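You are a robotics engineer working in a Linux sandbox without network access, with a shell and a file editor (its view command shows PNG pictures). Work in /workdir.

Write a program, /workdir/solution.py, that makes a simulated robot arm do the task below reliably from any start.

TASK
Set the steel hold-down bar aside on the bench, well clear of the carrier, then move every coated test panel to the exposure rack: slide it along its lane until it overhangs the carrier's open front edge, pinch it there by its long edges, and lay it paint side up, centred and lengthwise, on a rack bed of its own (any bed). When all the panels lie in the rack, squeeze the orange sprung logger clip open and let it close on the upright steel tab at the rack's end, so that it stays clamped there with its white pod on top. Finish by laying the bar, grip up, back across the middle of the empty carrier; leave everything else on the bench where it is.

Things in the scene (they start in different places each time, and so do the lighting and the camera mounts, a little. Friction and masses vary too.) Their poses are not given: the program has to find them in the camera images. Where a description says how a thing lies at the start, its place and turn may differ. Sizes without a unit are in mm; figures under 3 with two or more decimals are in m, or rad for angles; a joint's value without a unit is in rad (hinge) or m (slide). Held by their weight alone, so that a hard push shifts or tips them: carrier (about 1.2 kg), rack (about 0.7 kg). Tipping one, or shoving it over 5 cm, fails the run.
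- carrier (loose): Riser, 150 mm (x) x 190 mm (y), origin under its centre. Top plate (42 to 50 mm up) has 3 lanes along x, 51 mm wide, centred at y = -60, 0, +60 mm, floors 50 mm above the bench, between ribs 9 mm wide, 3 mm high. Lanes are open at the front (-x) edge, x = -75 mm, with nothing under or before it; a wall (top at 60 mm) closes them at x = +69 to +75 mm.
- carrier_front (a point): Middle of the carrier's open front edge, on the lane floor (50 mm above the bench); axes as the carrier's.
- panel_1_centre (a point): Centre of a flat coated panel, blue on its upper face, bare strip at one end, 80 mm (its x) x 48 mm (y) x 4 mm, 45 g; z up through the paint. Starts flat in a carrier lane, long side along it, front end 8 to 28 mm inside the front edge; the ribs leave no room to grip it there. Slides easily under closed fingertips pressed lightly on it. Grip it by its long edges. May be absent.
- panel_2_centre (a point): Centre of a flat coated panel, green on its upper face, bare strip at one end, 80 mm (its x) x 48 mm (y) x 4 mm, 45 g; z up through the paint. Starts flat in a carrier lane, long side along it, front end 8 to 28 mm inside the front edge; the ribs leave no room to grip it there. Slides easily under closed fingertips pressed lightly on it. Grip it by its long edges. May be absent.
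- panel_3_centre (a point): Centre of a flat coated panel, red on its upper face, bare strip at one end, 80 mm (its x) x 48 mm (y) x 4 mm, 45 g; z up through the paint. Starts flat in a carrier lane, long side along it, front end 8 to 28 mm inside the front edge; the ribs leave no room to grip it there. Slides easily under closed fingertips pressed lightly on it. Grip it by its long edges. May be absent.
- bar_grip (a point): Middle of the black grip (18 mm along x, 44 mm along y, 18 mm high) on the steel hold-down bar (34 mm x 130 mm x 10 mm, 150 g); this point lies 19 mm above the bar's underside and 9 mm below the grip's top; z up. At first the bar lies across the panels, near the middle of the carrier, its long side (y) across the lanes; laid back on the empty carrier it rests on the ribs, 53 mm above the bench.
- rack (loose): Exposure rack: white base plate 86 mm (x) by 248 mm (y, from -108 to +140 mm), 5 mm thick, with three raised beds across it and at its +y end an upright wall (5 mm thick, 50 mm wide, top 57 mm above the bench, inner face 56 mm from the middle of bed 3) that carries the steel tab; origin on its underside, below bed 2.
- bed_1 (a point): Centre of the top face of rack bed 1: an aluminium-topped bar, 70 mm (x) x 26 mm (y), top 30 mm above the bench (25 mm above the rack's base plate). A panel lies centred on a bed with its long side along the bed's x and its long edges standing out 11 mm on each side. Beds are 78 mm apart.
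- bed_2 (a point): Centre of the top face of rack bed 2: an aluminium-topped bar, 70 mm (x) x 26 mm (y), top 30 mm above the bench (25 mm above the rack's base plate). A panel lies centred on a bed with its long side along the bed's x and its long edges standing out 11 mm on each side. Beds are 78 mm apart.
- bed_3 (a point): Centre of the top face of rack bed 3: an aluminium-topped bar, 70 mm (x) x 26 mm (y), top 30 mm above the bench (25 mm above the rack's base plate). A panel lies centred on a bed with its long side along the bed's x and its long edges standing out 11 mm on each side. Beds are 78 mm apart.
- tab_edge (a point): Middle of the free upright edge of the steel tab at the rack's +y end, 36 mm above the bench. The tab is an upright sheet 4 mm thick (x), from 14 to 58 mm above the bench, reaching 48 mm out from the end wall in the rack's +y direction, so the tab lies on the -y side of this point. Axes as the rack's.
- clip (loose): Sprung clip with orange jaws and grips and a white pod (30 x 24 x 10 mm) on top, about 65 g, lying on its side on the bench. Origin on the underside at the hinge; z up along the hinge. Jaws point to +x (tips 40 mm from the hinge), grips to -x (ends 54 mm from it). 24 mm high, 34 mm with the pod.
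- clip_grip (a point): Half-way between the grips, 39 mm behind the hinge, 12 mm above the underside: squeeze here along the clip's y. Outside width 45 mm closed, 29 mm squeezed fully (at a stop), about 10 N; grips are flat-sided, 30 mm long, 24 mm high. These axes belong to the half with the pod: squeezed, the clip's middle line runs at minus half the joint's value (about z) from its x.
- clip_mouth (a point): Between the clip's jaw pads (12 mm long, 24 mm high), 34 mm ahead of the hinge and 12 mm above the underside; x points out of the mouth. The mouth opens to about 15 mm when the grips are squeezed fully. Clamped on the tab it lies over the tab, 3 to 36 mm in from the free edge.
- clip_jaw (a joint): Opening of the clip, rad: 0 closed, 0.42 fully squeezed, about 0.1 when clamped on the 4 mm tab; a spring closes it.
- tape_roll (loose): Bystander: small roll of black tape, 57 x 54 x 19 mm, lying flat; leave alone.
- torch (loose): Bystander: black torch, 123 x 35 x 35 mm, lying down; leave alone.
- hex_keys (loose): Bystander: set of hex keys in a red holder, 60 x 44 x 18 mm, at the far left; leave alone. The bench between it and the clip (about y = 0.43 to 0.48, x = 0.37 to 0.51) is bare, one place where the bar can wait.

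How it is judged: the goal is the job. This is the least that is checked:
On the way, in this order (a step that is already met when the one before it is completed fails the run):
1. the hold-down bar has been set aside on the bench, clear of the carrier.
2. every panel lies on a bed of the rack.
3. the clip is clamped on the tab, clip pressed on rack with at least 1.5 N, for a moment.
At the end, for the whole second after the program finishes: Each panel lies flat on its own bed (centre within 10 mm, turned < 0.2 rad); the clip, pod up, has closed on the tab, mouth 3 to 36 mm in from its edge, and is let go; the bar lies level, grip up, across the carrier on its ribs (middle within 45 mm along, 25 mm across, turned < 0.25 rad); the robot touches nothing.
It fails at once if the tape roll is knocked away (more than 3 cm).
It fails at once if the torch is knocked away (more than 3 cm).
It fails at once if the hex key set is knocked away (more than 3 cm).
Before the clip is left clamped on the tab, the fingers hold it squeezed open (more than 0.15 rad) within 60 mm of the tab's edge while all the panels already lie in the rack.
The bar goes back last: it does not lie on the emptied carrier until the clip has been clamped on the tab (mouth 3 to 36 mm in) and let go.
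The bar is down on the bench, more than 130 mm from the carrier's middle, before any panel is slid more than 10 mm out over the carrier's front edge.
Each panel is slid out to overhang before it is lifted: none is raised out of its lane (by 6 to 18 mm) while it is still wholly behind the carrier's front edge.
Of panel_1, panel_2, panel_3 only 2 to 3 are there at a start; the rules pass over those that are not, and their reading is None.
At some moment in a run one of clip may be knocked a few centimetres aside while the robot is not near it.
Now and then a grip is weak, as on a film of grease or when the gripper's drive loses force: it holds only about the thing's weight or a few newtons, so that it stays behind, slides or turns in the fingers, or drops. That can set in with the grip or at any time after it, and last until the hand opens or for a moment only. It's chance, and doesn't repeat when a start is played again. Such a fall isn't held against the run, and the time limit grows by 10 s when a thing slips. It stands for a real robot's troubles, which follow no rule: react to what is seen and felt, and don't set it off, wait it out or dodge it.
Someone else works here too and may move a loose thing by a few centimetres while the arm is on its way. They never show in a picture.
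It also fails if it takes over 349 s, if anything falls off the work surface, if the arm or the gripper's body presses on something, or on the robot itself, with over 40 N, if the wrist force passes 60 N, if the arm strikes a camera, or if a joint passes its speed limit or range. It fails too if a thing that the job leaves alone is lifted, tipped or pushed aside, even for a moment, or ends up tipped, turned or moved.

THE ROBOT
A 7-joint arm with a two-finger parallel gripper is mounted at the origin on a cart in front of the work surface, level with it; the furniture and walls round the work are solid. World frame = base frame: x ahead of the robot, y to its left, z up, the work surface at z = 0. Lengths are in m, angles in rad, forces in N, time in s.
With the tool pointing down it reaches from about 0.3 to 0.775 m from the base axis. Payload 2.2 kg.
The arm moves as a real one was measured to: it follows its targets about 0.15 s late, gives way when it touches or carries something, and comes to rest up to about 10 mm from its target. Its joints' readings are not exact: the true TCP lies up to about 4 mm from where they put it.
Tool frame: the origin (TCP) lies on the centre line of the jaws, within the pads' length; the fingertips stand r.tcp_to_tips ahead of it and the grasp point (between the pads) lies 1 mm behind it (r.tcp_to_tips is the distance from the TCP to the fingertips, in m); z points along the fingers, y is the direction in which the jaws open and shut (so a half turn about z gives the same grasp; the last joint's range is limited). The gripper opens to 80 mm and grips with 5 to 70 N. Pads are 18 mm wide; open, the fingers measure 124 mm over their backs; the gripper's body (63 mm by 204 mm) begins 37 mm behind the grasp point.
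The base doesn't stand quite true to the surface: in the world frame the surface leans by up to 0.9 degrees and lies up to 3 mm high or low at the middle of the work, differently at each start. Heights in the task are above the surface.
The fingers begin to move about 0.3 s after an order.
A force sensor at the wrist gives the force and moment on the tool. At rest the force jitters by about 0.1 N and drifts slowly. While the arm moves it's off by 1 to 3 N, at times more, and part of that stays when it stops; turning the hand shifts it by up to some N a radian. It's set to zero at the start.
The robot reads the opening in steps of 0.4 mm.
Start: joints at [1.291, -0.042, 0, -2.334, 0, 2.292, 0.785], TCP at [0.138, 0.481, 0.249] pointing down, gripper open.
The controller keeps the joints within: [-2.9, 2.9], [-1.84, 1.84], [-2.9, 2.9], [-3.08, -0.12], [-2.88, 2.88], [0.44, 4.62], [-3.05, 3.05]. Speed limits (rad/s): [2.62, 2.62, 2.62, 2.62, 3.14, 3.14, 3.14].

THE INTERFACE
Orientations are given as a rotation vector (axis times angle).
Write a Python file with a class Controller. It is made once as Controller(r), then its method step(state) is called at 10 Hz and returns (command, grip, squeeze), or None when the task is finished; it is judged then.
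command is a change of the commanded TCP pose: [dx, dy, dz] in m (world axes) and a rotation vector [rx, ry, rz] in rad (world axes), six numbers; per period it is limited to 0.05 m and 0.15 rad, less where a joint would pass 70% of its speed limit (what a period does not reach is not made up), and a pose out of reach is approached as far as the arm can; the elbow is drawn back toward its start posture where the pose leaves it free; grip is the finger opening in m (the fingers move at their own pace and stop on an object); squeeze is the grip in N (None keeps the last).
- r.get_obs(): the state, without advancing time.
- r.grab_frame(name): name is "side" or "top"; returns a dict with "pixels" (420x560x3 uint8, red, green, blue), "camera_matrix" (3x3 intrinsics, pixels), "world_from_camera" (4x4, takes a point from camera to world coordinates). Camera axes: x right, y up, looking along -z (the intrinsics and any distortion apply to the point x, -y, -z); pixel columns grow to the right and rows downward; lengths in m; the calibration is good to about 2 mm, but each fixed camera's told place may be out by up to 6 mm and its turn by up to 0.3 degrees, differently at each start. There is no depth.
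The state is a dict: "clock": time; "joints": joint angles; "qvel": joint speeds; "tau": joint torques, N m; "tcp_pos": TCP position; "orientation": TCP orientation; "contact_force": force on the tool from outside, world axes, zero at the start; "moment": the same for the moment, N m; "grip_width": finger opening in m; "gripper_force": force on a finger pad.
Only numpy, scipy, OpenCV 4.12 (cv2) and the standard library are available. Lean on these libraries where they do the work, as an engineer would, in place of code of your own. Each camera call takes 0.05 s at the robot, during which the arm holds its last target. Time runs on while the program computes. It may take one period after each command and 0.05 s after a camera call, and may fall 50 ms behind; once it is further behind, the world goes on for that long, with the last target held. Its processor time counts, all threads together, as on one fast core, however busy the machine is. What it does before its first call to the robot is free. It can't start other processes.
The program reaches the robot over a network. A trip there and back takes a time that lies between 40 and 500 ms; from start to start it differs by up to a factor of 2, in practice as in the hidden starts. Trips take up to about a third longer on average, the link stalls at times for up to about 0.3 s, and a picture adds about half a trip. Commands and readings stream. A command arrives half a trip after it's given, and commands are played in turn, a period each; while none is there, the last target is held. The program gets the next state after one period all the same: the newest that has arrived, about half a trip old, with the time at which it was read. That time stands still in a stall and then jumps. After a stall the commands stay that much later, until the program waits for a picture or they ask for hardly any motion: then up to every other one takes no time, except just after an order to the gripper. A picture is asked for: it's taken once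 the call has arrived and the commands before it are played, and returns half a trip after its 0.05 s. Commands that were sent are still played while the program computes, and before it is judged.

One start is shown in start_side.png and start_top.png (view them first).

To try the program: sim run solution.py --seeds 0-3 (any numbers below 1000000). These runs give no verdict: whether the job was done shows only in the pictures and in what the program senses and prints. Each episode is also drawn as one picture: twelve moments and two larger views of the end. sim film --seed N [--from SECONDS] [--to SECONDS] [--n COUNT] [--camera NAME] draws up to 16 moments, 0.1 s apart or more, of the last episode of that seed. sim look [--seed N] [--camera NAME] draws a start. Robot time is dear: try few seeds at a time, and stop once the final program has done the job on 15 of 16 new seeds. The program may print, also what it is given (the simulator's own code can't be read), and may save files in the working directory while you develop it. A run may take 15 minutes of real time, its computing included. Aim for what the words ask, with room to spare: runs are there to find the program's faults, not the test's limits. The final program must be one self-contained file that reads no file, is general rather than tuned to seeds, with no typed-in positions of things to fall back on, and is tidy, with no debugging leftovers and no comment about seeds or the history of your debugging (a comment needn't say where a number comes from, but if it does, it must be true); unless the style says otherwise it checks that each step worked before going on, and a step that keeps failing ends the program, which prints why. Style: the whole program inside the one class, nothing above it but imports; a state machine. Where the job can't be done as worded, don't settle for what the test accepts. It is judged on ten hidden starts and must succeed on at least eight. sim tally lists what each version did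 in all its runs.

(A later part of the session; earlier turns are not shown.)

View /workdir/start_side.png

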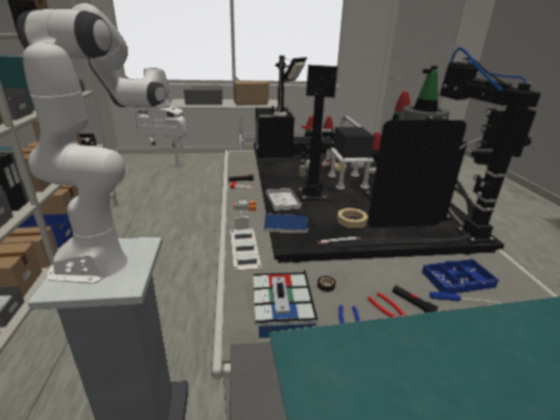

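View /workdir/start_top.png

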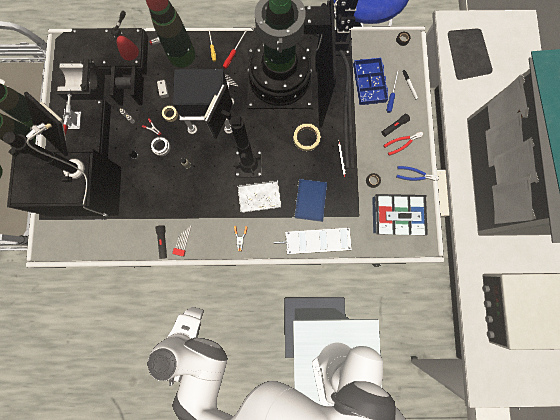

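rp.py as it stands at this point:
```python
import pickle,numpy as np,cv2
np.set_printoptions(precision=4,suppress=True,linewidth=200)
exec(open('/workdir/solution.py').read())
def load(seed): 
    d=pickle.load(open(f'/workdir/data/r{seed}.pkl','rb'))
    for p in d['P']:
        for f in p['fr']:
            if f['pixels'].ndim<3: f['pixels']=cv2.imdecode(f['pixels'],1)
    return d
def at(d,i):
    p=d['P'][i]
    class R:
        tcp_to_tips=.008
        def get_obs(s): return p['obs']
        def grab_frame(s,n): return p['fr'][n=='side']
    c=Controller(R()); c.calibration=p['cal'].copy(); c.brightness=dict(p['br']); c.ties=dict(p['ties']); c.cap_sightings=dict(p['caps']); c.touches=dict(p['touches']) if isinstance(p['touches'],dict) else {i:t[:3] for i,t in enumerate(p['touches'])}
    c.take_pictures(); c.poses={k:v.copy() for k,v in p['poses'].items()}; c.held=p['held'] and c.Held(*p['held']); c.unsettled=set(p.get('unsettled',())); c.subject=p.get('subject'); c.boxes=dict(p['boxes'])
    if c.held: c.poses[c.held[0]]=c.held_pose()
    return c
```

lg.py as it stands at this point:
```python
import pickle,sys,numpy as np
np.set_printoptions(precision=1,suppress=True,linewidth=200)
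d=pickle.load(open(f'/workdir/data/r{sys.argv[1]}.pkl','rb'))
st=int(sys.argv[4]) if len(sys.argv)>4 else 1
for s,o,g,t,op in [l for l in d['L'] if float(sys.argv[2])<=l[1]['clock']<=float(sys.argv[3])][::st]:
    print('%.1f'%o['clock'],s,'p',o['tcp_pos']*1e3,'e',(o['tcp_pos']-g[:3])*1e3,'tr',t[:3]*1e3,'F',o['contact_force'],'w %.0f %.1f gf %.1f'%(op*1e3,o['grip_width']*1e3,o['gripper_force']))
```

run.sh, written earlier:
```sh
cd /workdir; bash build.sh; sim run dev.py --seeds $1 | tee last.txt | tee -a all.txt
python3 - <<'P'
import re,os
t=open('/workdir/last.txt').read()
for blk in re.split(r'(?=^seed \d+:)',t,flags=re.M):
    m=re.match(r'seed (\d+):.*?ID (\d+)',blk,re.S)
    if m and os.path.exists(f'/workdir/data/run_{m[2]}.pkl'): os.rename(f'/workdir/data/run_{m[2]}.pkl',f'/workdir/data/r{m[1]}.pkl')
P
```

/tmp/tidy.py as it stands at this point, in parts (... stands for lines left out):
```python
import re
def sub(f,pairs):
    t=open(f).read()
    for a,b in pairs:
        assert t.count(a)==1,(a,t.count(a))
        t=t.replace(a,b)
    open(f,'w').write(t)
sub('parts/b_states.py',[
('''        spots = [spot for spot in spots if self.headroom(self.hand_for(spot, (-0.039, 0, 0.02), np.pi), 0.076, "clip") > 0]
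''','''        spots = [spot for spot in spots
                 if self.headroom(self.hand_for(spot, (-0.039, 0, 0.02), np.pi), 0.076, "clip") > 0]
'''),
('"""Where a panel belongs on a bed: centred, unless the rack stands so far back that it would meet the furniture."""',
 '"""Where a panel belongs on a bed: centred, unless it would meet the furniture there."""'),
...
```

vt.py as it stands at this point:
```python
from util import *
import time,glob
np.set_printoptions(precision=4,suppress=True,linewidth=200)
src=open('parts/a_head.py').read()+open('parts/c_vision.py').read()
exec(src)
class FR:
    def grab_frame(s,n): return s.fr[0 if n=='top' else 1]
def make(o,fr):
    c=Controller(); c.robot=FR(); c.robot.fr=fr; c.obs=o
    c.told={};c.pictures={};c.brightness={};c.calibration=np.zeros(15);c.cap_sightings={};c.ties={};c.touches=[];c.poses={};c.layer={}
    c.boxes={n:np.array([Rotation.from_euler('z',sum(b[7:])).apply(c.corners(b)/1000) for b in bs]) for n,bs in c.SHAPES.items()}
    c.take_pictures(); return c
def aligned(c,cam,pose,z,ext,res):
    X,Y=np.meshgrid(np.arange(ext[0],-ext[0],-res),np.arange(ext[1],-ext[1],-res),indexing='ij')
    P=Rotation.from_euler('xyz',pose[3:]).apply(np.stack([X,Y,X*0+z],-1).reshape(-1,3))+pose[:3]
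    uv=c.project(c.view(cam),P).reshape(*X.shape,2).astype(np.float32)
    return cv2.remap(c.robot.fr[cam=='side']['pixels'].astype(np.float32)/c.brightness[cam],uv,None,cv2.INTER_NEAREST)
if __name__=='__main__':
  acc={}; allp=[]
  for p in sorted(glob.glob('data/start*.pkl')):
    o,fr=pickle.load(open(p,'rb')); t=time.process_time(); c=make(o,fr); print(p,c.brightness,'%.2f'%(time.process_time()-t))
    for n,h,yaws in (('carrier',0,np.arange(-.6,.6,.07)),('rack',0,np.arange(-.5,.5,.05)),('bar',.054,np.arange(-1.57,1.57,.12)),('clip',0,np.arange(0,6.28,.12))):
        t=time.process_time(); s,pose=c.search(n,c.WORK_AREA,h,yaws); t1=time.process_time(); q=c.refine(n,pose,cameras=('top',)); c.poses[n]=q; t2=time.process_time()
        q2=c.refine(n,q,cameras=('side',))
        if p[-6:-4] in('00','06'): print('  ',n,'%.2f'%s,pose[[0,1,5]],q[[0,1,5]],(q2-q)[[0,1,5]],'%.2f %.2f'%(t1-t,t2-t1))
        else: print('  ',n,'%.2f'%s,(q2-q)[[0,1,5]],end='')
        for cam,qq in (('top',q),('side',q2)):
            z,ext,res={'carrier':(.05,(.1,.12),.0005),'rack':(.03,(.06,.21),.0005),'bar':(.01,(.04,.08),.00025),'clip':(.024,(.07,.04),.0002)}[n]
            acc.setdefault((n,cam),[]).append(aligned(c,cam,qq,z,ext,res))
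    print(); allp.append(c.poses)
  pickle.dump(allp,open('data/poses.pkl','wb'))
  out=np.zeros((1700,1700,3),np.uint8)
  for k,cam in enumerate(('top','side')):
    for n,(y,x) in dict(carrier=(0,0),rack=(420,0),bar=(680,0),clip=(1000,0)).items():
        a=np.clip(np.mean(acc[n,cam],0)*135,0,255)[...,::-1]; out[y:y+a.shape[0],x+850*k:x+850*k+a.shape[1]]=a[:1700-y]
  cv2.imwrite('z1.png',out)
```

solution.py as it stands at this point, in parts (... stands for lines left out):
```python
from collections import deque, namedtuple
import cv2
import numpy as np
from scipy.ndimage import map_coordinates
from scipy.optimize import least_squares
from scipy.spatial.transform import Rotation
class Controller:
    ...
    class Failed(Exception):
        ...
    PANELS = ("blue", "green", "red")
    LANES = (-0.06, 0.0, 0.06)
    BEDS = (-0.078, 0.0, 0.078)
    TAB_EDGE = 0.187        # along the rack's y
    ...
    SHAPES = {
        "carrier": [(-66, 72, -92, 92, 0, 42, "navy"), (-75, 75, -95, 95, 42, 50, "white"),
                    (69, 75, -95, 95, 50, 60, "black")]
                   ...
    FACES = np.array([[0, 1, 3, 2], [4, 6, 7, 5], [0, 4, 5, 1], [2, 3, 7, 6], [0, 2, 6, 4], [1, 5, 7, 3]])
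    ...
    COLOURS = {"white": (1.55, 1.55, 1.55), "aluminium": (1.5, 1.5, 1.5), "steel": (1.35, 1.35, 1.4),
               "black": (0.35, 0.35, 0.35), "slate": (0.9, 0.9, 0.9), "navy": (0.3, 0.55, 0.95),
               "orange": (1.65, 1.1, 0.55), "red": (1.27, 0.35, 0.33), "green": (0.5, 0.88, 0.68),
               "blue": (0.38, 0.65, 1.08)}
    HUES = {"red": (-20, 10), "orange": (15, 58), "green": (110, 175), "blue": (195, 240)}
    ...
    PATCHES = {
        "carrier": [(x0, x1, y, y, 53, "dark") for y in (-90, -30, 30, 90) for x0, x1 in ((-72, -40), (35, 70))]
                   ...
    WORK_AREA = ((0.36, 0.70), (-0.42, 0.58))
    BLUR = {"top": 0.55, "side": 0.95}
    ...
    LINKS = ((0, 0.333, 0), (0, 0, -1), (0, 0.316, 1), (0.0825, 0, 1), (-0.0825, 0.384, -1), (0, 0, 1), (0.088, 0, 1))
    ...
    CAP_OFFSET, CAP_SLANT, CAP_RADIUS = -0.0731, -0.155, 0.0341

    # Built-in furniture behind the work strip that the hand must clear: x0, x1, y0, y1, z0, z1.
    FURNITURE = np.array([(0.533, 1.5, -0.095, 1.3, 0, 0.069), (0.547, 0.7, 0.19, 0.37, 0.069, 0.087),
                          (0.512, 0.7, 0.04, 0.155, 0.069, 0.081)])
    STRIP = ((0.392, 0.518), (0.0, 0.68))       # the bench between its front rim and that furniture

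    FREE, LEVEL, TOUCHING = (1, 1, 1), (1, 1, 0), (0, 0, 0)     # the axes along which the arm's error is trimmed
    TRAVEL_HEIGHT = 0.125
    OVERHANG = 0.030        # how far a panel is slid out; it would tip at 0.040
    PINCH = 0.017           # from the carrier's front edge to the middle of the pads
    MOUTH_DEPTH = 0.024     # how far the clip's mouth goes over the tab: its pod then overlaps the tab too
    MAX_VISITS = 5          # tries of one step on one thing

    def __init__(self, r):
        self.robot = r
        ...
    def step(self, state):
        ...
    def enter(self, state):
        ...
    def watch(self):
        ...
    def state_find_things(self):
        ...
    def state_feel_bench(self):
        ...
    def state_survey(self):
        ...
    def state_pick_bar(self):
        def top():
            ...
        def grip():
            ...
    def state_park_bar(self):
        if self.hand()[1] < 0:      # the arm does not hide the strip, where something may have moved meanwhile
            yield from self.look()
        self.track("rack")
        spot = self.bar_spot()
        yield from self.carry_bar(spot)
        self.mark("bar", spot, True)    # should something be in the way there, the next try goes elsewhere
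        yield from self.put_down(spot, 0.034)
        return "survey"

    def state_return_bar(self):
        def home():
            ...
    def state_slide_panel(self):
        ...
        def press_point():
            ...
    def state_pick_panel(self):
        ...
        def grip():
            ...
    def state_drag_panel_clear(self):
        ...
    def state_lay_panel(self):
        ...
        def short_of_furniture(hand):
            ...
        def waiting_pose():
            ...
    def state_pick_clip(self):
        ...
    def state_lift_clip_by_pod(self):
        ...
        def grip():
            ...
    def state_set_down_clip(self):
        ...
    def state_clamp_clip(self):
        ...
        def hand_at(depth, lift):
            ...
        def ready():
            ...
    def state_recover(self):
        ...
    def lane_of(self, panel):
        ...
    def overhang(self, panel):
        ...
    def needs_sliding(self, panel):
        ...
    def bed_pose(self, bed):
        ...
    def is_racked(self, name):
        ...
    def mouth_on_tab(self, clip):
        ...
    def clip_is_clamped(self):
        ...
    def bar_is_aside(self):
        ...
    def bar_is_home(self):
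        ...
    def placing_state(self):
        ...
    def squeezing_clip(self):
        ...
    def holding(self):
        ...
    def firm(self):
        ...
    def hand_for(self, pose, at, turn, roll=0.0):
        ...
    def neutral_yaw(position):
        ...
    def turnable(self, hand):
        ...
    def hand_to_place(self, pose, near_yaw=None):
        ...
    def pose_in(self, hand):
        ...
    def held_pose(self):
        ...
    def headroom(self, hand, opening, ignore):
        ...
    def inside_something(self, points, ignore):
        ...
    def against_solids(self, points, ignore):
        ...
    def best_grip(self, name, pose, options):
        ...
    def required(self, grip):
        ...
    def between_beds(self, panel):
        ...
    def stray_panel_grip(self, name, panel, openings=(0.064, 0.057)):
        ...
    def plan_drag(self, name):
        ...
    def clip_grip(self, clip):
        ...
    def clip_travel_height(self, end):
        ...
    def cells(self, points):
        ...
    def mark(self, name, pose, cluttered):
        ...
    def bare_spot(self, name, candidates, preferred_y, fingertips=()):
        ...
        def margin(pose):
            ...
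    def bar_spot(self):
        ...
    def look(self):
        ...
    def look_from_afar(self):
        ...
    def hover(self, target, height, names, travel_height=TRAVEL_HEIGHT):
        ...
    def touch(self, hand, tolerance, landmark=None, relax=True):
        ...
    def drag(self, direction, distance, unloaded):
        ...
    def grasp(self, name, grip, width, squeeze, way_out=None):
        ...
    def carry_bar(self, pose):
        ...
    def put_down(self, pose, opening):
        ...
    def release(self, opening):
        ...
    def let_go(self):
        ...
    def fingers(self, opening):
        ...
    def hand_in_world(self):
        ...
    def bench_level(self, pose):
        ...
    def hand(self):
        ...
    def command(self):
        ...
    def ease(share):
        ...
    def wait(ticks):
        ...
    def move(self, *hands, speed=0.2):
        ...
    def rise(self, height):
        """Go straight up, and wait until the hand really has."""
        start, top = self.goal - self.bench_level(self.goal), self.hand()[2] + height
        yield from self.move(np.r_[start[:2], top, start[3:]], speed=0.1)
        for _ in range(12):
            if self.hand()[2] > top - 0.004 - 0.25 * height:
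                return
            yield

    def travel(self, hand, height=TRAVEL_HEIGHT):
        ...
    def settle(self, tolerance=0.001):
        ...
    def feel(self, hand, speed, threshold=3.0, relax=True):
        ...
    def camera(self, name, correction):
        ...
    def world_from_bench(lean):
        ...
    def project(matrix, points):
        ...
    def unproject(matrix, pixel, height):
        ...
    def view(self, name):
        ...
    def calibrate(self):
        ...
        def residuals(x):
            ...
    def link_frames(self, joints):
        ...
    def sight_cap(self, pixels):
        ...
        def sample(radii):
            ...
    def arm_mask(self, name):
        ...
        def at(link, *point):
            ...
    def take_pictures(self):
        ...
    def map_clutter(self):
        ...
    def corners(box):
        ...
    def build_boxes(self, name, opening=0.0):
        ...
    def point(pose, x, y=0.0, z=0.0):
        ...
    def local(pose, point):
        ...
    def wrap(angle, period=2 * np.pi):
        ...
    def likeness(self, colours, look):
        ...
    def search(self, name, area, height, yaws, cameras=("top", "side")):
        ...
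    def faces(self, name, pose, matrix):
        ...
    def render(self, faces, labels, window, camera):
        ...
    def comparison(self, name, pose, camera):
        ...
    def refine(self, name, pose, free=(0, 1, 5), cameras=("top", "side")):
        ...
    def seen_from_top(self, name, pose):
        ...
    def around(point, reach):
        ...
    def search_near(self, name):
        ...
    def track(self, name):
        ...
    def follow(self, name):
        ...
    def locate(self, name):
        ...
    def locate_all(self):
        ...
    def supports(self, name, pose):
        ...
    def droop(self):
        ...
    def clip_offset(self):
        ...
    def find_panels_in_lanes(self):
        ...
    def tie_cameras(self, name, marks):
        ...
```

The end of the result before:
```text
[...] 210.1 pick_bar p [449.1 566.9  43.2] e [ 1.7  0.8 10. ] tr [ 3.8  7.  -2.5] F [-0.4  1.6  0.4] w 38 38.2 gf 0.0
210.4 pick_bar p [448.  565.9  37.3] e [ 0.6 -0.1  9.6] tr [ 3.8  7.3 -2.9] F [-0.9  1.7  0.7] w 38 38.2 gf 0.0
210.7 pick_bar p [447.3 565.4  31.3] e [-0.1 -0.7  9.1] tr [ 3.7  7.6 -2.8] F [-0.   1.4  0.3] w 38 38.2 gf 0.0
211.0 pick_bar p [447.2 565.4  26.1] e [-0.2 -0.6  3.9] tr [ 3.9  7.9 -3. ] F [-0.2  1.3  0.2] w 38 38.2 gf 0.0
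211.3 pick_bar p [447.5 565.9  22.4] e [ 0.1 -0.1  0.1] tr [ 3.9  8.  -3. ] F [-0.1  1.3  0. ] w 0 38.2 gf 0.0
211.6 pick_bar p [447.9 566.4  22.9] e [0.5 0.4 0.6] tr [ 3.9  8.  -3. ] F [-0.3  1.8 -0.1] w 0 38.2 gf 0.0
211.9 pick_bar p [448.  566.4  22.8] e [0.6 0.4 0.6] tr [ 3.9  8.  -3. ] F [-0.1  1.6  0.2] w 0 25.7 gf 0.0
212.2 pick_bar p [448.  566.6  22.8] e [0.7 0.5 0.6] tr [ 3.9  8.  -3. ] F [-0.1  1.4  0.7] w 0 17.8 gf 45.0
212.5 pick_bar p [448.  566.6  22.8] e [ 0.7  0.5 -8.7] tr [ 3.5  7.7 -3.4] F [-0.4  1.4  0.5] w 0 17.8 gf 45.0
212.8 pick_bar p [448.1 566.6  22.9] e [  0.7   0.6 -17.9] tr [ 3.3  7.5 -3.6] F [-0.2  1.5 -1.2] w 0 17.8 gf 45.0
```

```bash
cd /workdir && cat > t7.py <<'E'
import pickle,numpy as np,sys
np.set_printoptions(precision=1,suppress=True,linewidth=220)
R=[]
for s in sys.argv[1:]:
    L=pickle.load(open(f'data/r{s}.pkl','rb'))['L']
    P=np.array([l[1]['tcp_pos'] for l in L]); G=np.array([l[2][:3] for l in L]); T=np.array([l[3][:3] for l in L])
    i=5
    while i<len(L)-25:
        if G[i+1,2]-G[i,2]>2e-4 and np.ptp(G[i-3:i+1,2])<1e-4 and G[i,2]<.085 and G[i+3,2]-G[i,2]>.004 and np.linalg.norm(G[i+3,:2]-G[i,:2])<1e-4:
            u=G[i,:2]/np.linalg.norm(G[i,:2]); v=np.array([-u[1],u[0]]); j=i
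            while j<len(L)-1 and np.linalg.norm(G[max(j-2,i),:2]-G[i,:2])<1e-3 and j<i+30 and G[j+1,2]>=G[j,2]-1e-4: j+=1
            dz=np.maximum.accumulate(P[i:j,2]-P[i,2])*1e3; e=(P[i:j,:2]-G[i,:2])@u*1e3; t=(P[i:j,:2]-G[i,:2])@v*1e3
            at=lambda a:[np.interp(h,dz+np.arange(len(dz))*1e-6,a,right=np.nan) for h in (3,6,10,15,25,40)]
            R.append((np.linalg.norm(G[i,:2]),s,L[i+1][0],round(dz[-1]),T[i,:2]@u*1e3,T[j,:2]@u*1e3,np.array(at(e)),np.abs(t).max())); i=j
        i+=1
R.sort(key=lambda r:r[0])
for r in R[::max(1,len(R)//70)]: print('%.2f %4s %-17s up %3d trim %5.1f ->%5.1f'%r[:6],r[6],'tan %.1f'%r[7])
E
python3 t7.py 5 9 10 11 12 14 15 110 203
```

```text
0.40   11 survey            up  80 trim   5.8 -> -1.4 [ 5.3  6.9  8.5 10.1 12.4 13.5] tan 2.4
0.40   11 survey            up  78 trim   5.9 -> -0.3 [ 5.2  6.7  8.1  9.5 11.7 13.1] tan 2.5
0.40   14 pick_panel        up  17 trim   6.7 -> -2.5 [4.3 6.3 8.9 3.  nan nan] tan 0.5
0.42  203 survey            up  79 trim   5.8 -> -1.5 [ 4.9  6.8  8.   9.6 11.7 13.3] tan 2.1
0.42  203 survey            up  80 trim   5.9 -> -3.1 [ 5.   6.7  7.6  8.6 10.6 13.3] tan 1.9
0.43   14 pick_panel        up  18 trim   7.2 -> -2.9 [4.3 6.2 8.7 3.5 nan nan] tan 0.6
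0.43    5 survey            up  79 trim   6.2 ->  0.4 [ 4.7  6.7  8.4 10.1 12.4 13.6] tan 1.6
0.43    9 survey            up  76 trim   3.9 -> -0.1 [ 3.8  5.7  7.7  9.2 11.5 13.1] tan 1.9
0.43   15 survey            up  76 trim   6.2 ->  0.6 [ 5.1  6.7  8.8 10.3 12.6 13.8] tan 2.0
0.43   14 survey            up  79 trim   5.9 -> -0.0 [ 4.9  6.4  7.9  9.2 11.4 13. ] tan 2.0
0.44   14 survey            up  77 trim   6.3 ->  1.7 [ 4.9  6.5  8.2  9.6 11.7 13.2] tan 2.3
0.44  110 survey            up  80 trim   6.0 -> -0.0 [ 4.9  6.4  8.1  9.5 11.7 13.2] tan 2.0
0.44   15 survey            up  77 trim   6.4 ->  0.5 [ 4.8  6.7  8.7 10.3 12.5 13.8] tan 2.1
0.44   10 survey            up  78 trim   6.4 ->  0.7 [ 4.8  6.8  8.6 10.3 12.5 13.9] tan 1.5
0.44    9 pick_panel        up  17 trim   7.1 -> -2.8 [4.3 6.3 8.6 3.2 nan nan] tan 0.7
0.44    9 survey            up  75 trim   6.3 ->  0.2 [ 5.   6.7  8.5 10.  12.2 13.7] tan 1.9
0.44   12 survey            up  78 trim   6.2 ->  0.5 [ 4.7  6.6  8.5 10.  12.2 13.7] tan 1.7
0.44  110 survey            up  78 trim   4.9 -> -3.4 [ 4.3  5.3  6.4  7.5  9.4 11.1] tan 1.7
0.44   12 survey            up  81 trim   6.1 -> -2.6 [ 6.2  8.   9.4 11.  13.  14.1] tan 1.6
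0.45  203 survey            up  81 trim   6.3 -> -0.1 [ 4.9  6.8  8.7 10.4 12.5 14.1] tan 1.8
0.45  110 survey            up  76 trim   6.3 ->  1.8 [ 5.   6.5  8.4  9.7 11.9 13.4] tan 1.4
0.45    5 survey            up  79 trim   5.9 ->  0.5 [ 4.7  6.7  8.4 10.  12.2 13.7] tan 1.4
0.45   14 survey            up  78 trim   5.5 -> -0.2 [ 4.5  6.3  7.9  9.3 11.4 12.9] tan 2.2
0.45   10 survey            up  78 trim   5.9 ->  0.2 [ 4.6  6.5  8.5 10.1 12.4 13.6] tan 1.4
0.46   14 pick_panel        up  18 trim   7.4 -> -2.6 [4.1 5.9 8.2 3.5 nan nan] tan 0.8
0.46   11 pick_panel        up  19 trim   7.1 -> -3.3 [4.7 6.7 9.  4.4 nan nan] tan 0.3
0.46   15 pick_panel        up  17 trim   7.0 -> -2.8 [4.5 6.6 7.3 3.2 nan nan] tan 0.2
0.46    5 pick_panel        up  17 trim   7.2 -> -2.9 [4.6 6.7 8.9 3.3 nan nan] tan 0.3
0.47   11 pick_panel        up  18 trim   7.4 -> -3.3 [4.7 6.8 9.1 3.9 nan nan] tan 0.6
0.47    9 slide_panel       up  11 trim   6.9 -> -1.9 [5.5 4.8 3.4 nan nan nan] tan 1.7
0.47    5 pick_panel        up  18 trim   7.3 -> -2.2 [4.6 6.8 7.2 3.2 nan nan] tan 0.2
0.48  203 pick_panel        up  18 trim   7.2 -> -3.4 [4.9 6.8 9.  3.8 nan nan] tan 0.2
0.48   15 pick_panel        up  18 trim   7.6 -> -3.1 [5.1 6.8 9.  3.3 nan nan] tan 0.6
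0.48  203 pick_panel        up  18 trim   7.4 -> -3.3 [4.9 6.8 9.  3.9 nan nan] tan 0.2
0.49    5 slide_panel       up  11 trim   7.0 -> -1.4 [5.5 4.9 3.5 nan nan nan] tan 0.8
0.50    9 pick_panel        up  17 trim   7.7 -> -2.8 [4.1 5.9 8.1 3.9 nan nan] tan 1.3
0.50  203 pick_panel        up  18 trim   7.6 -> -3.4 [5.  6.9 9.1 3.8 nan nan] tan 0.6
0.50    9 survey            up  67 trim   0.9 -> -3.6 [ 1.3  3.3  5.1  7.1  9.1 10.5] tan 0.8
0.50   14 lift_clip_by_pod  up  38 trim   6.9 -> -4.8 [4.4 6.4 8.7 5.4 5.  nan] tan 0.4
0.50   14 pick_bar          up  25 trim   7.4 -> -4.5 [4.6 6.8 7.4 3.7 nan nan] tan 0.4
0.50    5 slide_panel       up  12 trim   6.6 -> -1.9 [4.8 4.2 3.2 nan nan nan] tan 0.8
0.50   14 set_down_clip     up  75 trim   5.8 -> -3.9 [ 3.4  5.2  6.5  7.5  9.2 11. ] tan 1.1
0.50   10 survey            up  63 trim  -0.2 -> -4.4 [0.6 2.3 4.2 5.8 7.8 9.1] tan 0.7
0.51  203 slide_panel       up  12 trim   7.4 -> -2.2 [5.9 5.4 3.8 nan nan nan] tan 0.9
0.51   11 survey            up  70 trim   0.4 -> -5.3 [ 1.1  2.7  4.8  6.4  8.6 10.2] tan 1.4
0.51   15 slide_panel       up  12 trim   6.9 -> -1.4 [4.8 4.1 3.3 nan nan nan] tan 1.0
0.51   10 pick_panel        up  17 trim   7.5 -> -3.1 [4.8 6.7 8.8 3.8 nan nan] tan 0.2
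0.51   14 survey            up  41 trim   4.8 -> -2.2 [3.6 5.9 7.2 8.4 9.4 9.7] tan 0.5
0.51  110 survey            up  66 trim   1.1 -> -3.2 [ 1.2  3.4  5.3  7.4  9.5 10.9] tan 0.7
0.51  203 slide_panel       up  12 trim   4.8 -> -2.3 [3.4 3.2 2.5 nan nan nan] tan 0.5
0.52   15 survey            up  71 trim   0.7 -> -4.3 [ 1.   2.7  4.7  6.6  9.  10.6] tan 0.5
0.52   10 pick_panel        up  16 trim   5.9 -> -3.4 [3.6 6.  8.1 3.6 nan nan] tan 0.4
0.52   15 survey            up  64 trim  -0.9 -> -4.6 [0.2 2.2 3.9 6.  8.  9.4] tan 1.9
0.52    9 slide_panel       up  12 trim   7.8 -> -2.0 [6.2 5.9 4.9 nan nan nan] tan 3.9
0.52   15 pick_clip         up  67 trim   6.4 -> -7.7 [5.3 7.  8.1 4.6 3.2 3.5] tan 0.8
0.53  110 pick_panel        up  17 trim   7.7 -> -3.0 [4.6 6.6 8.7 3.9 nan nan] tan 0.4
0.53   12 pick_panel        up  16 trim   7.7 -> -3.0 [4.6 6.8 8.8 3.9 nan nan] tan 0.2
0.53   12 survey            up  79 trim   6.7 -> -1.0 [ 4.7  6.7  8.4 10.3 12.3 13.9] tan 1.2
0.54   14 survey            up  63 trim   0.7 -> -4.1 [ 1.   2.6  4.5  6.4  8.7 10.3] tan 0.2
0.54    9 pick_bar          up  27 trim   7.7 -> -4.5 [4.6 6.7 8.6 6.  4.3 nan] tan 0.3
0.54   14 pick_clip         up  39 trim   6.8 -> -4.6 [4.5 6.6 8.8 5.6 5.2 nan] tan 0.5
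0.54  203 survey            up  66 trim   0.2 -> -4.7 [0.8 2.4 4.3 6.1 8.3 9.7] tan 0.7
0.55  110 pick_clip         up  39 trim   6.9 -> -5.4 [4.4 6.4 8.6 5.9 5.3 nan] tan 0.3
0.55  110 pick_panel        up  16 trim   7.8 -> -2.9 [4.5 6.5 8.6 4.2 nan nan] tan 0.5
0.55    9 survey            up  43 trim   4.3 -> -4.0 [2.6 4.2 5.7 7.5 9.1 9.6] tan 0.4
0.55   12 survey            up  70 trim   0.6 -> -3.8 [ 1.   2.6  4.7  6.4  8.8 10.4] tan 1.6
0.55   10 slide_panel       up  11 trim   7.1 -> -1.2 [5.  4.1 2.4 nan nan nan] tan 1.2
0.55   15 pick_bar          up  28 trim   7.6 -> -4.4 [4.6 6.7 8.2 6.  4.4 nan] tan 0.3
0.55   14 survey            up  96 trim   5.3 -> -3.8 [ 4.   5.7  7.8 10.  12.7 14.2] tan 0.8
0.55   14 pick_clip         up  36 trim   6.4 -> -6.8 [4.5 6.5 8.6 5.7 4.7 nan] tan 0.8
0.55  110 slide_panel       up  11 trim   7.8 -> -1.5 [6.  5.2 3.6 nan nan nan] tan 0.9
0.56   11 pick_bar          up  26 trim   7.7 -> -5.4 [4.6 6.9 8.7 6.2 4.1 nan] tan 0.3
0.56    5 survey            up  76 trim   5.9 -> -0.6 [ 4.   6.1  8.1 10.2 13.1 14.3] tan 0.8
0.56    5 pick_bar          up  28 trim   7.6 -> -4.1 [4.5 6.7 7.6 6.  4.6 nan] tan 0.3
0.56   12 pick_panel        up  16 trim   8.2 -> -3.2 [4.4 6.7 8.6 4.1 nan nan] tan 0.8
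0.56   11 pick_clip         up  40 trim   7.1 -> -6.5 [4.6 6.5 8.7 5.7 4.5 1.1] tan 0.3
0.56   15 survey            up  44 trim   4.3 -> -3.4 [2.8 4.2 5.7 7.6 9.3 9.9] tan 0.4
0.56   12 slide_panel       up  12 trim   6.0 -> -1.6 [4.5 3.9 2.9 nan nan nan] tan 0.7
0.56   11 survey            up  48 trim   4.8 -> -6.1 [ 3.4  5.   6.9  8.1  9.6 10.3] tan 0.5
0.56    5 survey            up  45 trim   4.5 -> -3.3 [ 2.9  4.3  5.9  7.8  9.9 10.1] tan 0.4
0.57  203 pick_bar          up  28 trim   7.7 -> -4.7 [4.6 6.9 8.7 5.2 0.5 nan] tan 0.2
0.57   12 pick_clip         up  68 trim   7.0 -> -6.0 [4.6 6.6 8.7 6.  6.1 6.1] tan 0.7
0.57  110 pick_panel        up  16 trim   8.3 -> -3.5 [4.3 6.4 8.4 4.3 nan nan] tan 0.8
0.57  110 slide_panel       up  12 trim   7.4 -> -1.6 [5.8 5.  3.9 nan nan nan] tan 1.7
0.57  203 survey            up  46 trim   4.3 -> -3.7 [3.  4.3 5.9 7.3 8.5 9.3] tan 0.4
0.57   10 pick_clip         up  38 trim   7.2 -> -5.7 [4.8 6.5 7.1 5.8 5.4 nan] tan 1.7
0.57    9 pick_clip         up  39 trim   7.2 -> -5.2 [4.4 6.4 8.5 6.3 5.7 nan] tan 0.3
0.58   12 slide_panel       up  12 trim   7.6 -> -1.1 [5.6 5.  3.9 nan nan nan] tan 1.2
0.59    5 survey            up  60 trim   0.8 -> -4.4 [-3.2 -2.5 -2.  -1.1  2.5  6.2] tan 1.7
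0.59  203 survey            up  82 trim   6.3 -> -2.6 [ 3.9  6.   7.9 10.  12.4 14.2] tan 2.0
0.59    5 pick_clip         up  40 trim   7.4 -> -5.2 [4.6 6.7 8.7 6.4 5.2 nan] tan 0.2
0.60  110 slide_panel       up  12 trim   8.3 -> -1.2 [6.5 5.9 4.9 nan nan nan] tan 2.8
0.60   10 pick_bar          up  28 trim   8.0 -> -4.2 [4.4 6.7 8.1 6.4 4.9 nan] tan 0.2
0.60   14 pick_bar          up  80 trim   7.7 -> -5.4 [4.8 6.9 7.5 6.3 6.3 6.2] tan 0.1
0.60   12 pick_bar          up  74 trim   6.9 -> -6.2 [4.3 6.5 7.4 6.6 6.7 6.6] tan 0.5
0.60   15 pick_clip         up  38 trim   7.5 -> -5.1 [4.4 6.5 8.5 6.3 6.  nan] tan 0.2
0.61   12 survey            up  98 trim   7.0 -> -2.8 [ 4.4  6.8  8.8 10.8 13.6 15.4] tan 0.3
0.61    5 lift_clip_by_pod  up  40 trim   7.8 -> -3.5 [4.4 6.5 6.2 1.8 0.9 0.6] tan 1.4
0.61   10 survey            up  45 trim   4.9 -> -3.2 [ 2.7  4.   5.5  7.4  9.8 10.6] tan 0.3
0.62  203 pick_clip         up  39 trim   7.8 -> -6.0 [4.6 6.5 8.6 7.2 6.2 nan] tan 0.4
0.62   12 pick_bar          up  30 trim   8.2 -> -4.6 [4.3 6.8 8.4 4.8 1.4 nan] tan 0.2
0.62  203 lift_clip_by_pod  up  27 trim   7.9 -> -4.4 [4.8 5.2 4.8 4.8 0.9 nan] tan 1.8
0.62  110 pick_bar          up  25 trim   8.3 -> -5.7 [4.3 6.8 8.6 7.2 5.1 nan] tan 0.2
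0.63  110 survey            up  90 trim   6.3 -> -3.9 [ 4.5  6.4  8.1 10.  12.5 14. ] tan 0.2
0.63   12 survey            up  45 trim   4.7 -> -3.4 [ 2.7  3.9  5.4  7.2  9.4 10.1] tan 0.3
0.63  110 pick_bar          up  79 trim   8.0 -> -5.6 [4.4 6.5 8.4 7.2 7.1 6.8] tan 0.2
0.63  110 survey            up  42 trim   6.0 -> -3.9 [3.8 6.4 7.7 8.8 9.8 9.9] tan 0.3
0.63    5 pick_bar          up  80 trim   7.7 -> -5.7 [4.4 6.6 8.2 7.1 7.  6.7] tan 0.5
0.64    5 survey            up  93 trim   7.3 -> -0.1 [ 4.1  6.4  8.3 10.6 13.1 15.2] tan 0.3
0.64   10 survey            up  90 trim   6.4 ->  0.9 [ 4.3  6.   7.9  9.8 12.7 14.4] tan 0.3
0.64   10 pick_bar          up   5 trim   8.0 ->  2.2 [4.3 nan nan nan nan nan] tan 0.4
0.64   10 pick_bar          up  81 trim   4.6 -> -5.5 [3.1 5.6 6.  5.6 6.1 6.2] tan 0.6
0.64   11 survey            up  88 trim   6.6 -> -3.0 [ 4.4  6.1  8.2 10.4 13.2 15.3] tan 0.2
0.64   11 pick_bar          up  80 trim   8.2 -> -6.5 [4.7 6.8 8.7 6.9 6.  5.5] tan 0.2
0.64   15 pick_bar          up  81 trim   7.9 -> -5.8 [4.2 6.6 8.  6.2 6.1 5.8] tan 0.8
0.64   12 lift_clip_by_pod  up  32 trim   7.7 -> -4.1 [3.8 6.3 8.3 7.  5.5 nan] tan 0.6
0.65    9 pick_bar          up  79 trim   8.1 -> -5.7 [4.7 6.9 8.5 7.  6.8 6.6] tan 1.2
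0.65    9 survey            up  89 trim   6.2 -> -3.9 [ 4.1  5.8  7.7  9.7 12.5 14.3] tan 0.2
0.72  203 pick_bar          up  73 trim   8.7 -> -6.0 [3.8 6.3 8.4 8.6 8.5 8.3] tan 0.4
0.72  203 pick_bar          up  46 trim   7.4 -> -3.8 [ 5.4  6.4  7.8  9.4 12.  12.8] tan 0.3
0.72  203 survey            up  81 trim   7.7 -> -2.2 [ 4.1  6.1  7.8  9.7 13.1 15.3] tan 0.6
```

```bash
cd /workdir && python3 - <<'E'
def sub(f,pairs):
    t=open(f).read()
    for a,b in pairs:
        assert t.count(a)==1,(a,t.count(a))
        t=t.replace(a,b)
    open(f,'w').write(t)
sub('parts/b_states.py',[
('''        yield from self.move(np.r_[start[:2], top, start[3:]], speed=0.1)
        for _ in range(12):
''','''        outward, level = np.r_[start[:2] / np.linalg.norm(start[:2]), 0, 0, 0, 0], self.goal[2]
        for _ in self.move(np.r_[start[:2], top, start[3:]], speed=0.1):
            # The joints' friction turns round as the arm starts upward, which would swing the hand outward.
            share, level = 1 - np.exp(min(level - self.goal[2], 0) / 0.018), self.goal[2]
            change = outward * (self.RISING_TRIM - self.trim @ outward) * share
            for trim in (self.trim, *self.recent_trims):
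                trim += change
            yield
        for _ in range(12):
'''),
('''        yield from self.carry_bar(spot)
''','''        yield from self.carry_bar(spot)
        yield from self.settle(0.002)
'''),
])
sub('parts/a_head.py',[('''    TRAVEL_HEIGHT = 0.125
''','''    RISING_TRIM = -0.007    # the trim, outward from the base, that keeps a rising hand on its line
    TRAVEL_HEIGHT = 0.125
''')])
E
bash run.sh 203; awk 'length>120' solution.py; python3 t7.py 203; sim tally | tail -2
```

```text
seed 203: ran (235.03 s, 5.08 s of it while the program computed)
  peaks (forces smoothed over 0.04 s; joint_speed as a share of its limit): {'wrist_N': 11.52, 'joint_speed': 0.44}; upsets: ['rack was moved 23 mm at 12.2 s', 'clip knocked at 23.1 s']
  printed:
    ID 96584956
    211.1 s: the grip on bar is weak; gripping again.
    Done at 232.4 s.
    END clip mouth [ 0.4 25.  42. ] tilt [0.04 0.  ] panels [([0.7, -78.8, 30.0], -0.03), ([0.3, -0.2, 30.0], -0.06), ([0.8, 77.8, 30.0], -0.04)] bar [-1.2  1.6 53. ]
seed 203 drawn, picture: /workdir/pics/film_62_203.png
1 run
0.42  203 survey            up  79 trim   6.1 -> -6.2 [2.  2.4 2.5 2.6 2.5 2.2] tan 2.2
0.43  203 survey            up  75 trim   6.3 -> -7.6 [2.1 2.6 2.8 2.8 2.7 2.3] tan 2.0
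0.45  203 survey            up  82 trim   5.9 -> -6.9 [2.3 3.  3.1 3.3 3.  2.5] tan 1.8
0.48  203 pick_panel        up  18 trim   7.2 -> -1.7 [1.9 2.1 1.2 0.4 nan nan] tan 0.2
0.48  203 pick_panel        up  18 trim   7.4 -> -1.4 [1.8 2.  1.  0.4 nan nan] tan 0.2
0.50  203 pick_panel        up  18 trim   7.6 -> -1.5 [1.7 1.9 1.  0.2 nan nan] tan 0.3
0.51  203 slide_panel       up  11 trim   7.3 -> -2.9 [ 1.1 -0.9 -3.3  nan  nan  nan] tan 0.9
0.54  203 survey            up  66 trim   0.2 -> -7.8 [-0.   1.2  2.7  3.7  4.1  3.1] tan 0.7
0.57  203 pick_bar          up  27 trim   7.7 -> -4.1 [ 1.9  2.3  1.5  0.9 -0.6  nan] tan 0.3
0.57  203 survey            up  46 trim   5.2 -> -7.0 [2.  2.7 3.4 3.4 3.1 1.3] tan 0.4
0.59  203 survey            up  82 trim   6.3 -> -6.7 [1.5 2.2 2.8 3.3 3.5 2.6] tan 2.3
0.62  203 pick_clip         up  39 trim   7.8 -> -6.9 [1.8 2.1 1.3 0.5 2.1 nan] tan 0.4
0.62  203 lift_clip_by_pod  up  26 trim   7.9 -> -7.1 [ 1.9  2.5  1.8  1.1 -0.8  nan] tan 0.8
0.72  203 survey            up  89 trim   6.3 -> -7.9 [2.1 3.1 4.1 4.8 5.3 4.7] tan 0.7
0.72  203 pick_bar          up  83 trim   8.8 -> -7.1 [2.9 3.  2.1 0.2 1.7 2.3] tan 0.7
0.72  203 pick_bar          up  46 trim   7.6 -> -6.7 [3.  3.  3.  3.  2.8 1.8] tan 0.5
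version 19, dev.py: 1 runs, on seeds 203; peak wrist force 12 N, highest fall 0 mm, largest shift of a thing to be left alone 6 mm
The program as it stands hasn't run.
```

```bash
cd /workdir && cat > t8.py <<'E'
from rp import *
import sys
d=load(int(sys.argv[1])); c=at(d,len(d['P'])-1); M=c.view('top')
ys,xs=np.meshgrid(np.arange(.68,.46,-.0005),np.arange(.54,.37,-.0005))
uv=c.project(M,np.stack([xs,ys,0*xs+.01],-1)).astype(np.float32)
for i,p in enumerate(d['P']):
    im=cv2.remap(p['fr'][0]['pixels'],uv,None,cv2.INTER_CUBIC).astype(float)
    dark=(im.max(2)<60)&(ys>.59)&(xs<.52)&(xs>.385); red=(im[...,0]>1.8*im[...,1])&(im[...,0]>120)&(ys<.55)
    print(i,'%.0f'%p['obs']['clock'],p['state'],'torch head %.1f tail %.1f'%(1e3*ys[dark&(xs>.47)].mean(),1e3*ys[dark&(xs<.42)].mean()),'keys %.1f %.1f'%(1e3*xs[red].mean(),1e3*ys[red].mean()))
E
python3 t8.py 203 2>/dev/null; python3 lg.py 203 40.5 42.5 2;  python3 lg.py 203 207 216 3
```

```text
0 0 find_things torch head 614.0 tail 619.9 keys 446.6 504.9
1 6 feel_bench torch head 614.1 tail 620.4 keys nan nan
2 14 feel_bench torch head 614.0 tail 619.7 keys 446.6 504.9
3 18 pick_bar torch head 614.1 tail 620.2 keys 446.6 504.9
4 30 park_bar torch head 614.1 tail 620.2 keys 446.6 505.0
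5 47 survey torch head 618.3 tail 622.6 keys 446.6 504.9
6 55 slide_panel torch head 618.4 tail 622.9 keys 446.6 505.0
7 64 pick_panel torch head 618.3 tail 622.7 keys 446.6 504.9
8 71 pick_panel torch head 618.3 tail 622.9 keys 446.6 504.9
9 75 lay_panel torch head 618.3 tail 622.9 keys 446.6 504.9
10 82 survey torch head 618.4 tail 622.8 keys 446.6 504.9
11 87 slide_panel torch head 618.3 tail 622.9 keys 446.6 504.9
12 96 pick_panel torch head 618.3 tail 622.9 keys 446.6 504.9
13 103 pick_panel torch head 618.3 tail 622.6 keys 446.6 504.9
14 107 lay_panel torch head 618.3 tail 622.8 keys 446.6 504.9
15 115 survey torch head 618.3 tail 622.7 keys 446.6 504.8
16 119 slide_panel torch head 618.3 tail 622.9 keys 446.6 505.0
17 128 pick_panel torch head 618.3 tail 622.9 keys 446.6 504.9
18 135 pick_panel torch head 618.3 tail 622.6 keys 446.6 504.9
19 138 lay_panel torch head 618.3 tail 622.8 keys 446.6 504.9
20 146 survey torch head 618.3 tail 622.7 keys 446.6 504.9
21 152 lift_clip_by_pod torch head 618.4 tail 623.0 keys 446.6 505.0
22 169 survey torch head 618.4 tail 622.7 keys 446.6 504.9
23 174 pick_clip torch head 618.3 tail 622.7 keys 446.6 504.9
24 184 clamp_clip torch head 618.3 tail 622.7 keys 446.7 505.3
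25 195 survey torch head 618.4 tail 622.7 keys 446.6 504.9
26 200 pick_bar torch head 619.8 tail nan keys 445.5 485.4
27 204 pick_bar torch head 618.4 tail 622.8 keys 446.6 504.9
28 222 return_bar torch head 620.1 tail 624.0 keys 446.6 505.0
29 232 survey torch head 620.0 tail 623.8 keys 446.6 504.9
40.5 park_bar p [447.2 566.   31.3] e [-0.1 -0.2  2.7] tr [ 3.8  6.7 -2. ] F [ 1.1  0.1 -1.1] w 0 17.8 gf 45.0
40.7 park_bar p [447.6 566.6  30.7] e [0.4 0.4 4.4] tr [ 3.6  6.4 -2. ] F [ 1.3 -0.  -1.3] w 0 17.8 gf 45.0
40.9 park_bar p [447.8 566.9  30.2] e [0.6 0.7 6.3] tr [ 3.4  6.2 -2. ] F [ 1.2 -0.  -1. ] w 0 17.8 gf 45.0
41.1 park_bar p [447.6 566.7  27.9] e [0.4 0.4 6.3] tr [ 3.4  6.1 -2. ] F [ 1.1  0.4 -1. ] w 0 17.8 gf 45.0
41.1 park_bar p [447.6 566.6  27.5] e [0.3 0.4 8.2] tr [ 3.3  6.  -2. ] F [ 1.2 -0.  -1.1] w 0 17.8 gf 45.0
41.5 park_bar p [447.3 566.3  23. ] e [0.1 0.1 6.1] tr [ 3.3  6.  -2. ] F [ 1.2 -0.2 -1. ] w 0 17.8 gf 45.0
41.7 park_bar p [447.5 566.7  22.6] e [0.3 0.5 6.8] tr [ 3.1  5.8 -2. ] F [ 0.7 -0.7  1.2] w 0 17.8 gf 45.0
41.9 park_bar p [447.6 566.7  22.5] e [0.3 0.5 1. ] tr [ 3.1  5.6 -2. ] F [ 0.3 -0.8  3.3] w 34 17.8 gf 45.0
42.1 park_bar p [447.6 566.7  22.4] e [0.3 0.5 0.9] tr [ 3.1  5.6 -2. ] F [ 0.  -1.3  5.6] w 34 17.8 gf 45.0
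42.3 park_bar p [447.7 566.9  22.6] e [0.5 0.7 1.1] tr [ 3.1  5.6 -2. ] F [ 0.8 -0.4  0.9] w 34 17.8 gf 45.0
207.0 pick_bar p [447.8 564.2 110.3] e [-0.4 -1.4 36.2] tr [ 2.5  3.8 -0.7] F [-1.2  1.1  0.1] w 38 38.2 gf 0.0
207.3 pick_bar p [445.9 561.2  85. ] e [-2.3 -4.4 21.4] tr [3.8 6.4 0.1] F [-1.2  1.5 -0.5] w 38 38.2 gf 0.0
207.6 pick_bar p [446.6 562.2  72.3] e [-1.6 -3.4 21.6] tr [ 4.3  7.4 -0.8] F [-0.6  1.1  0.3] w 38 38.2 gf 0.0
207.9 pick_bar p [448.5 564.4  61.2] e [ 0.3 -1.2 19. ] tr [ 4.1  8.  -2.1] F [-0.4  2.4  0.6] w 38 38.2 gf 0.0
208.2 pick_bar p [448.6 564.5  46.7] e [ 0.4 -1.1  4.5] tr [ 3.9  8.5 -1.6] F [-0.7  1.3 -0.3] w 38 38.2 gf 0.0
208.5 pick_bar p [449.2 566.1  42.7] e [1.  0.5 6. ] tr [ 3.4  8.1 -2. ] F [ 0.3  1.5 -0.1] w 38 38.2 gf 0.0
208.8 pick_bar p [449.  566.4  41.8] e [ 0.8  0.8 10.5] tr [ 3.   7.7 -2.7] F [-0.1  1.6  0.4] w 38 38.2 gf 0.0
209.1 pick_bar p [448.1 565.5  35.2] e [-0.1 -0.1  9.4] tr [ 3.2  7.9 -2.7] F [ 0.   1.5 -0.2] w 38 38.2 gf 0.0
209.4 pick_bar p [447.6 565.1  29.5] e [-0.6 -0.5  7.3] tr [ 3.4  8.1 -2.8] F [-0.   1.4 -0.5] w 38 38.2 gf 0.0
209.7 pick_bar p [447.7 565.2  24.7] e [-0.5 -0.4  2.5] tr [ 3.6  8.3 -3. ] F [-0.1  1.5  0.6] w 38 38.2 gf 0.0
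210.0 pick_bar p [448.2 565.9  22.7] e [0.  0.3 0.5] tr [ 3.7  8.3 -3.2] F [-0.3  1.5  0.2] w 0 38.2 gf 0.1
210.3 pick_bar p [448.3 566.   22.7] e [0.1 0.4 0.5] tr [ 3.7  8.3 -3.2] F [-0.4  1.   0.4] w 0 38.2 gf 0.2
210.6 pick_bar p [448.4 566.2  22.6] e [0.2 0.6 0.4] tr [ 3.7  8.3 -3.2] F [-0.3  1.7  0.4] w 0 25.7 gf 0.0
210.9 pick_bar p [448.5 566.4  22.6] e [0.3 0.8 0.4] tr [ 3.7  8.3 -3.2] F [0.1 1.5 0.4] w 0 17.8 gf 14.2
211.2 pick_bar p [448.5 566.5  22.6] e [0.3 0.9 0.4] tr [ 3.7  8.3 -3.2] F [-0.1  1.5  0.4] w 38 18.1 gf 5.0
211.5 pick_bar p [448.5 566.5  22.6] e [0.3 0.9 0.4] tr [ 3.7  8.3 -3.2] F [-0.2  1.2  0.7] w 38 18.1 gf 5.0
211.8 pick_bar p [448.6 566.8  22.5] e [0.4 1.2 0.3] tr [ 3.7  8.3 -3.2] F [0.2 1.5 0.2] w 38 30.2 gf 0.0
212.1 pick_bar p [448.7 566.9  22.4] e [0.5 1.3 0.2] tr [ 3.7  8.3 -3.2] F [-0.2  1.3  0.3] w 0 37.8 gf 0.1
212.4 pick_bar p [448.7 567.   22.4] e [0.5 1.4 0.1] tr [ 3.7  8.3 -3.2] F [-0.3  1.3  0.4] w 0 38.2 gf 0.1
212.7 pick_bar p [448.9 567.3  22.3] e [0.7 1.7 0.1] tr [ 3.7  8.3 -3.2] F [-0.   1.5  0.1] w 0 24.6 gf 0.0
213.0 pick_bar p [449.  567.4  22.3] e [0.8 1.8 0.1] tr [ 3.7  8.3 -3.2] F [-0.5  1.3  0.4] w 0 17.8 gf 45.0
213.3 pick_bar p [449.  567.5  22.3] e [ 0.8  1.9 -8.9] tr [-0.6  2.4 -3.3] F [-0.7  1.3  0.5] w 0 17.8 gf 45.0
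213.6 pick_bar p [449.2 567.6  22.3] e [  1.   2. -18.] tr [-3.  -0.9 -3.3] F [-0.4  1.2  0.6] w 0 17.8 gf 45.0
213.9 pick_bar p [449.7 568.4  27.2] e [  1.5   2.8 -13.2] tr [-3.8 -2.4  0.9] F [ 0.1  1.7 -1.1] w 0 17.8 gf 45.0
214.2 return_bar p [448.3 566.6  33. ] e [  0.1   1.  -15.5] tr [-4.2 -3.2  3.9] F [-0.4  1.3 -1.4] w 0 17.8 gf 45.0
214.5 return_bar p [448.  566.1  36.8] e [ -0.2   0.5 -41.4] tr [-5.  -4.6  5.4] F [-0.4  2.1 -1.2] w 0 17.8 gf 45.0
214.8 return_bar p [448.7 567.1  45.2] e [  0.5   1.5 -57.9] tr [-5.1 -4.8  5.4] F [-0.6  1.3 -3.3] w 0 17.8 gf 45.0
215.1 return_bar p [448.9 567.5  79.6] e [  0.7   1.9 -25.7] tr [-5.7 -6.1  8.6] F [-0.3  1.4 -0.5] w 0 17.8 gf 45.0
215.4 return_bar p [447.3 565.6 104.9] e [-0.9  6.  -0.4] tr [-4.9 -5.4  8.2] F [-0.5  1.9 -1.3] w 0 17.8 gf 45.0
215.7 return_bar p [445.8 563.5 107.5] e [-2.6 21.1  2.1] tr [-4.5 -5.5  7.1] F [-0.3  1.7 -1.8] w 0 17.8 gf 45.0
```

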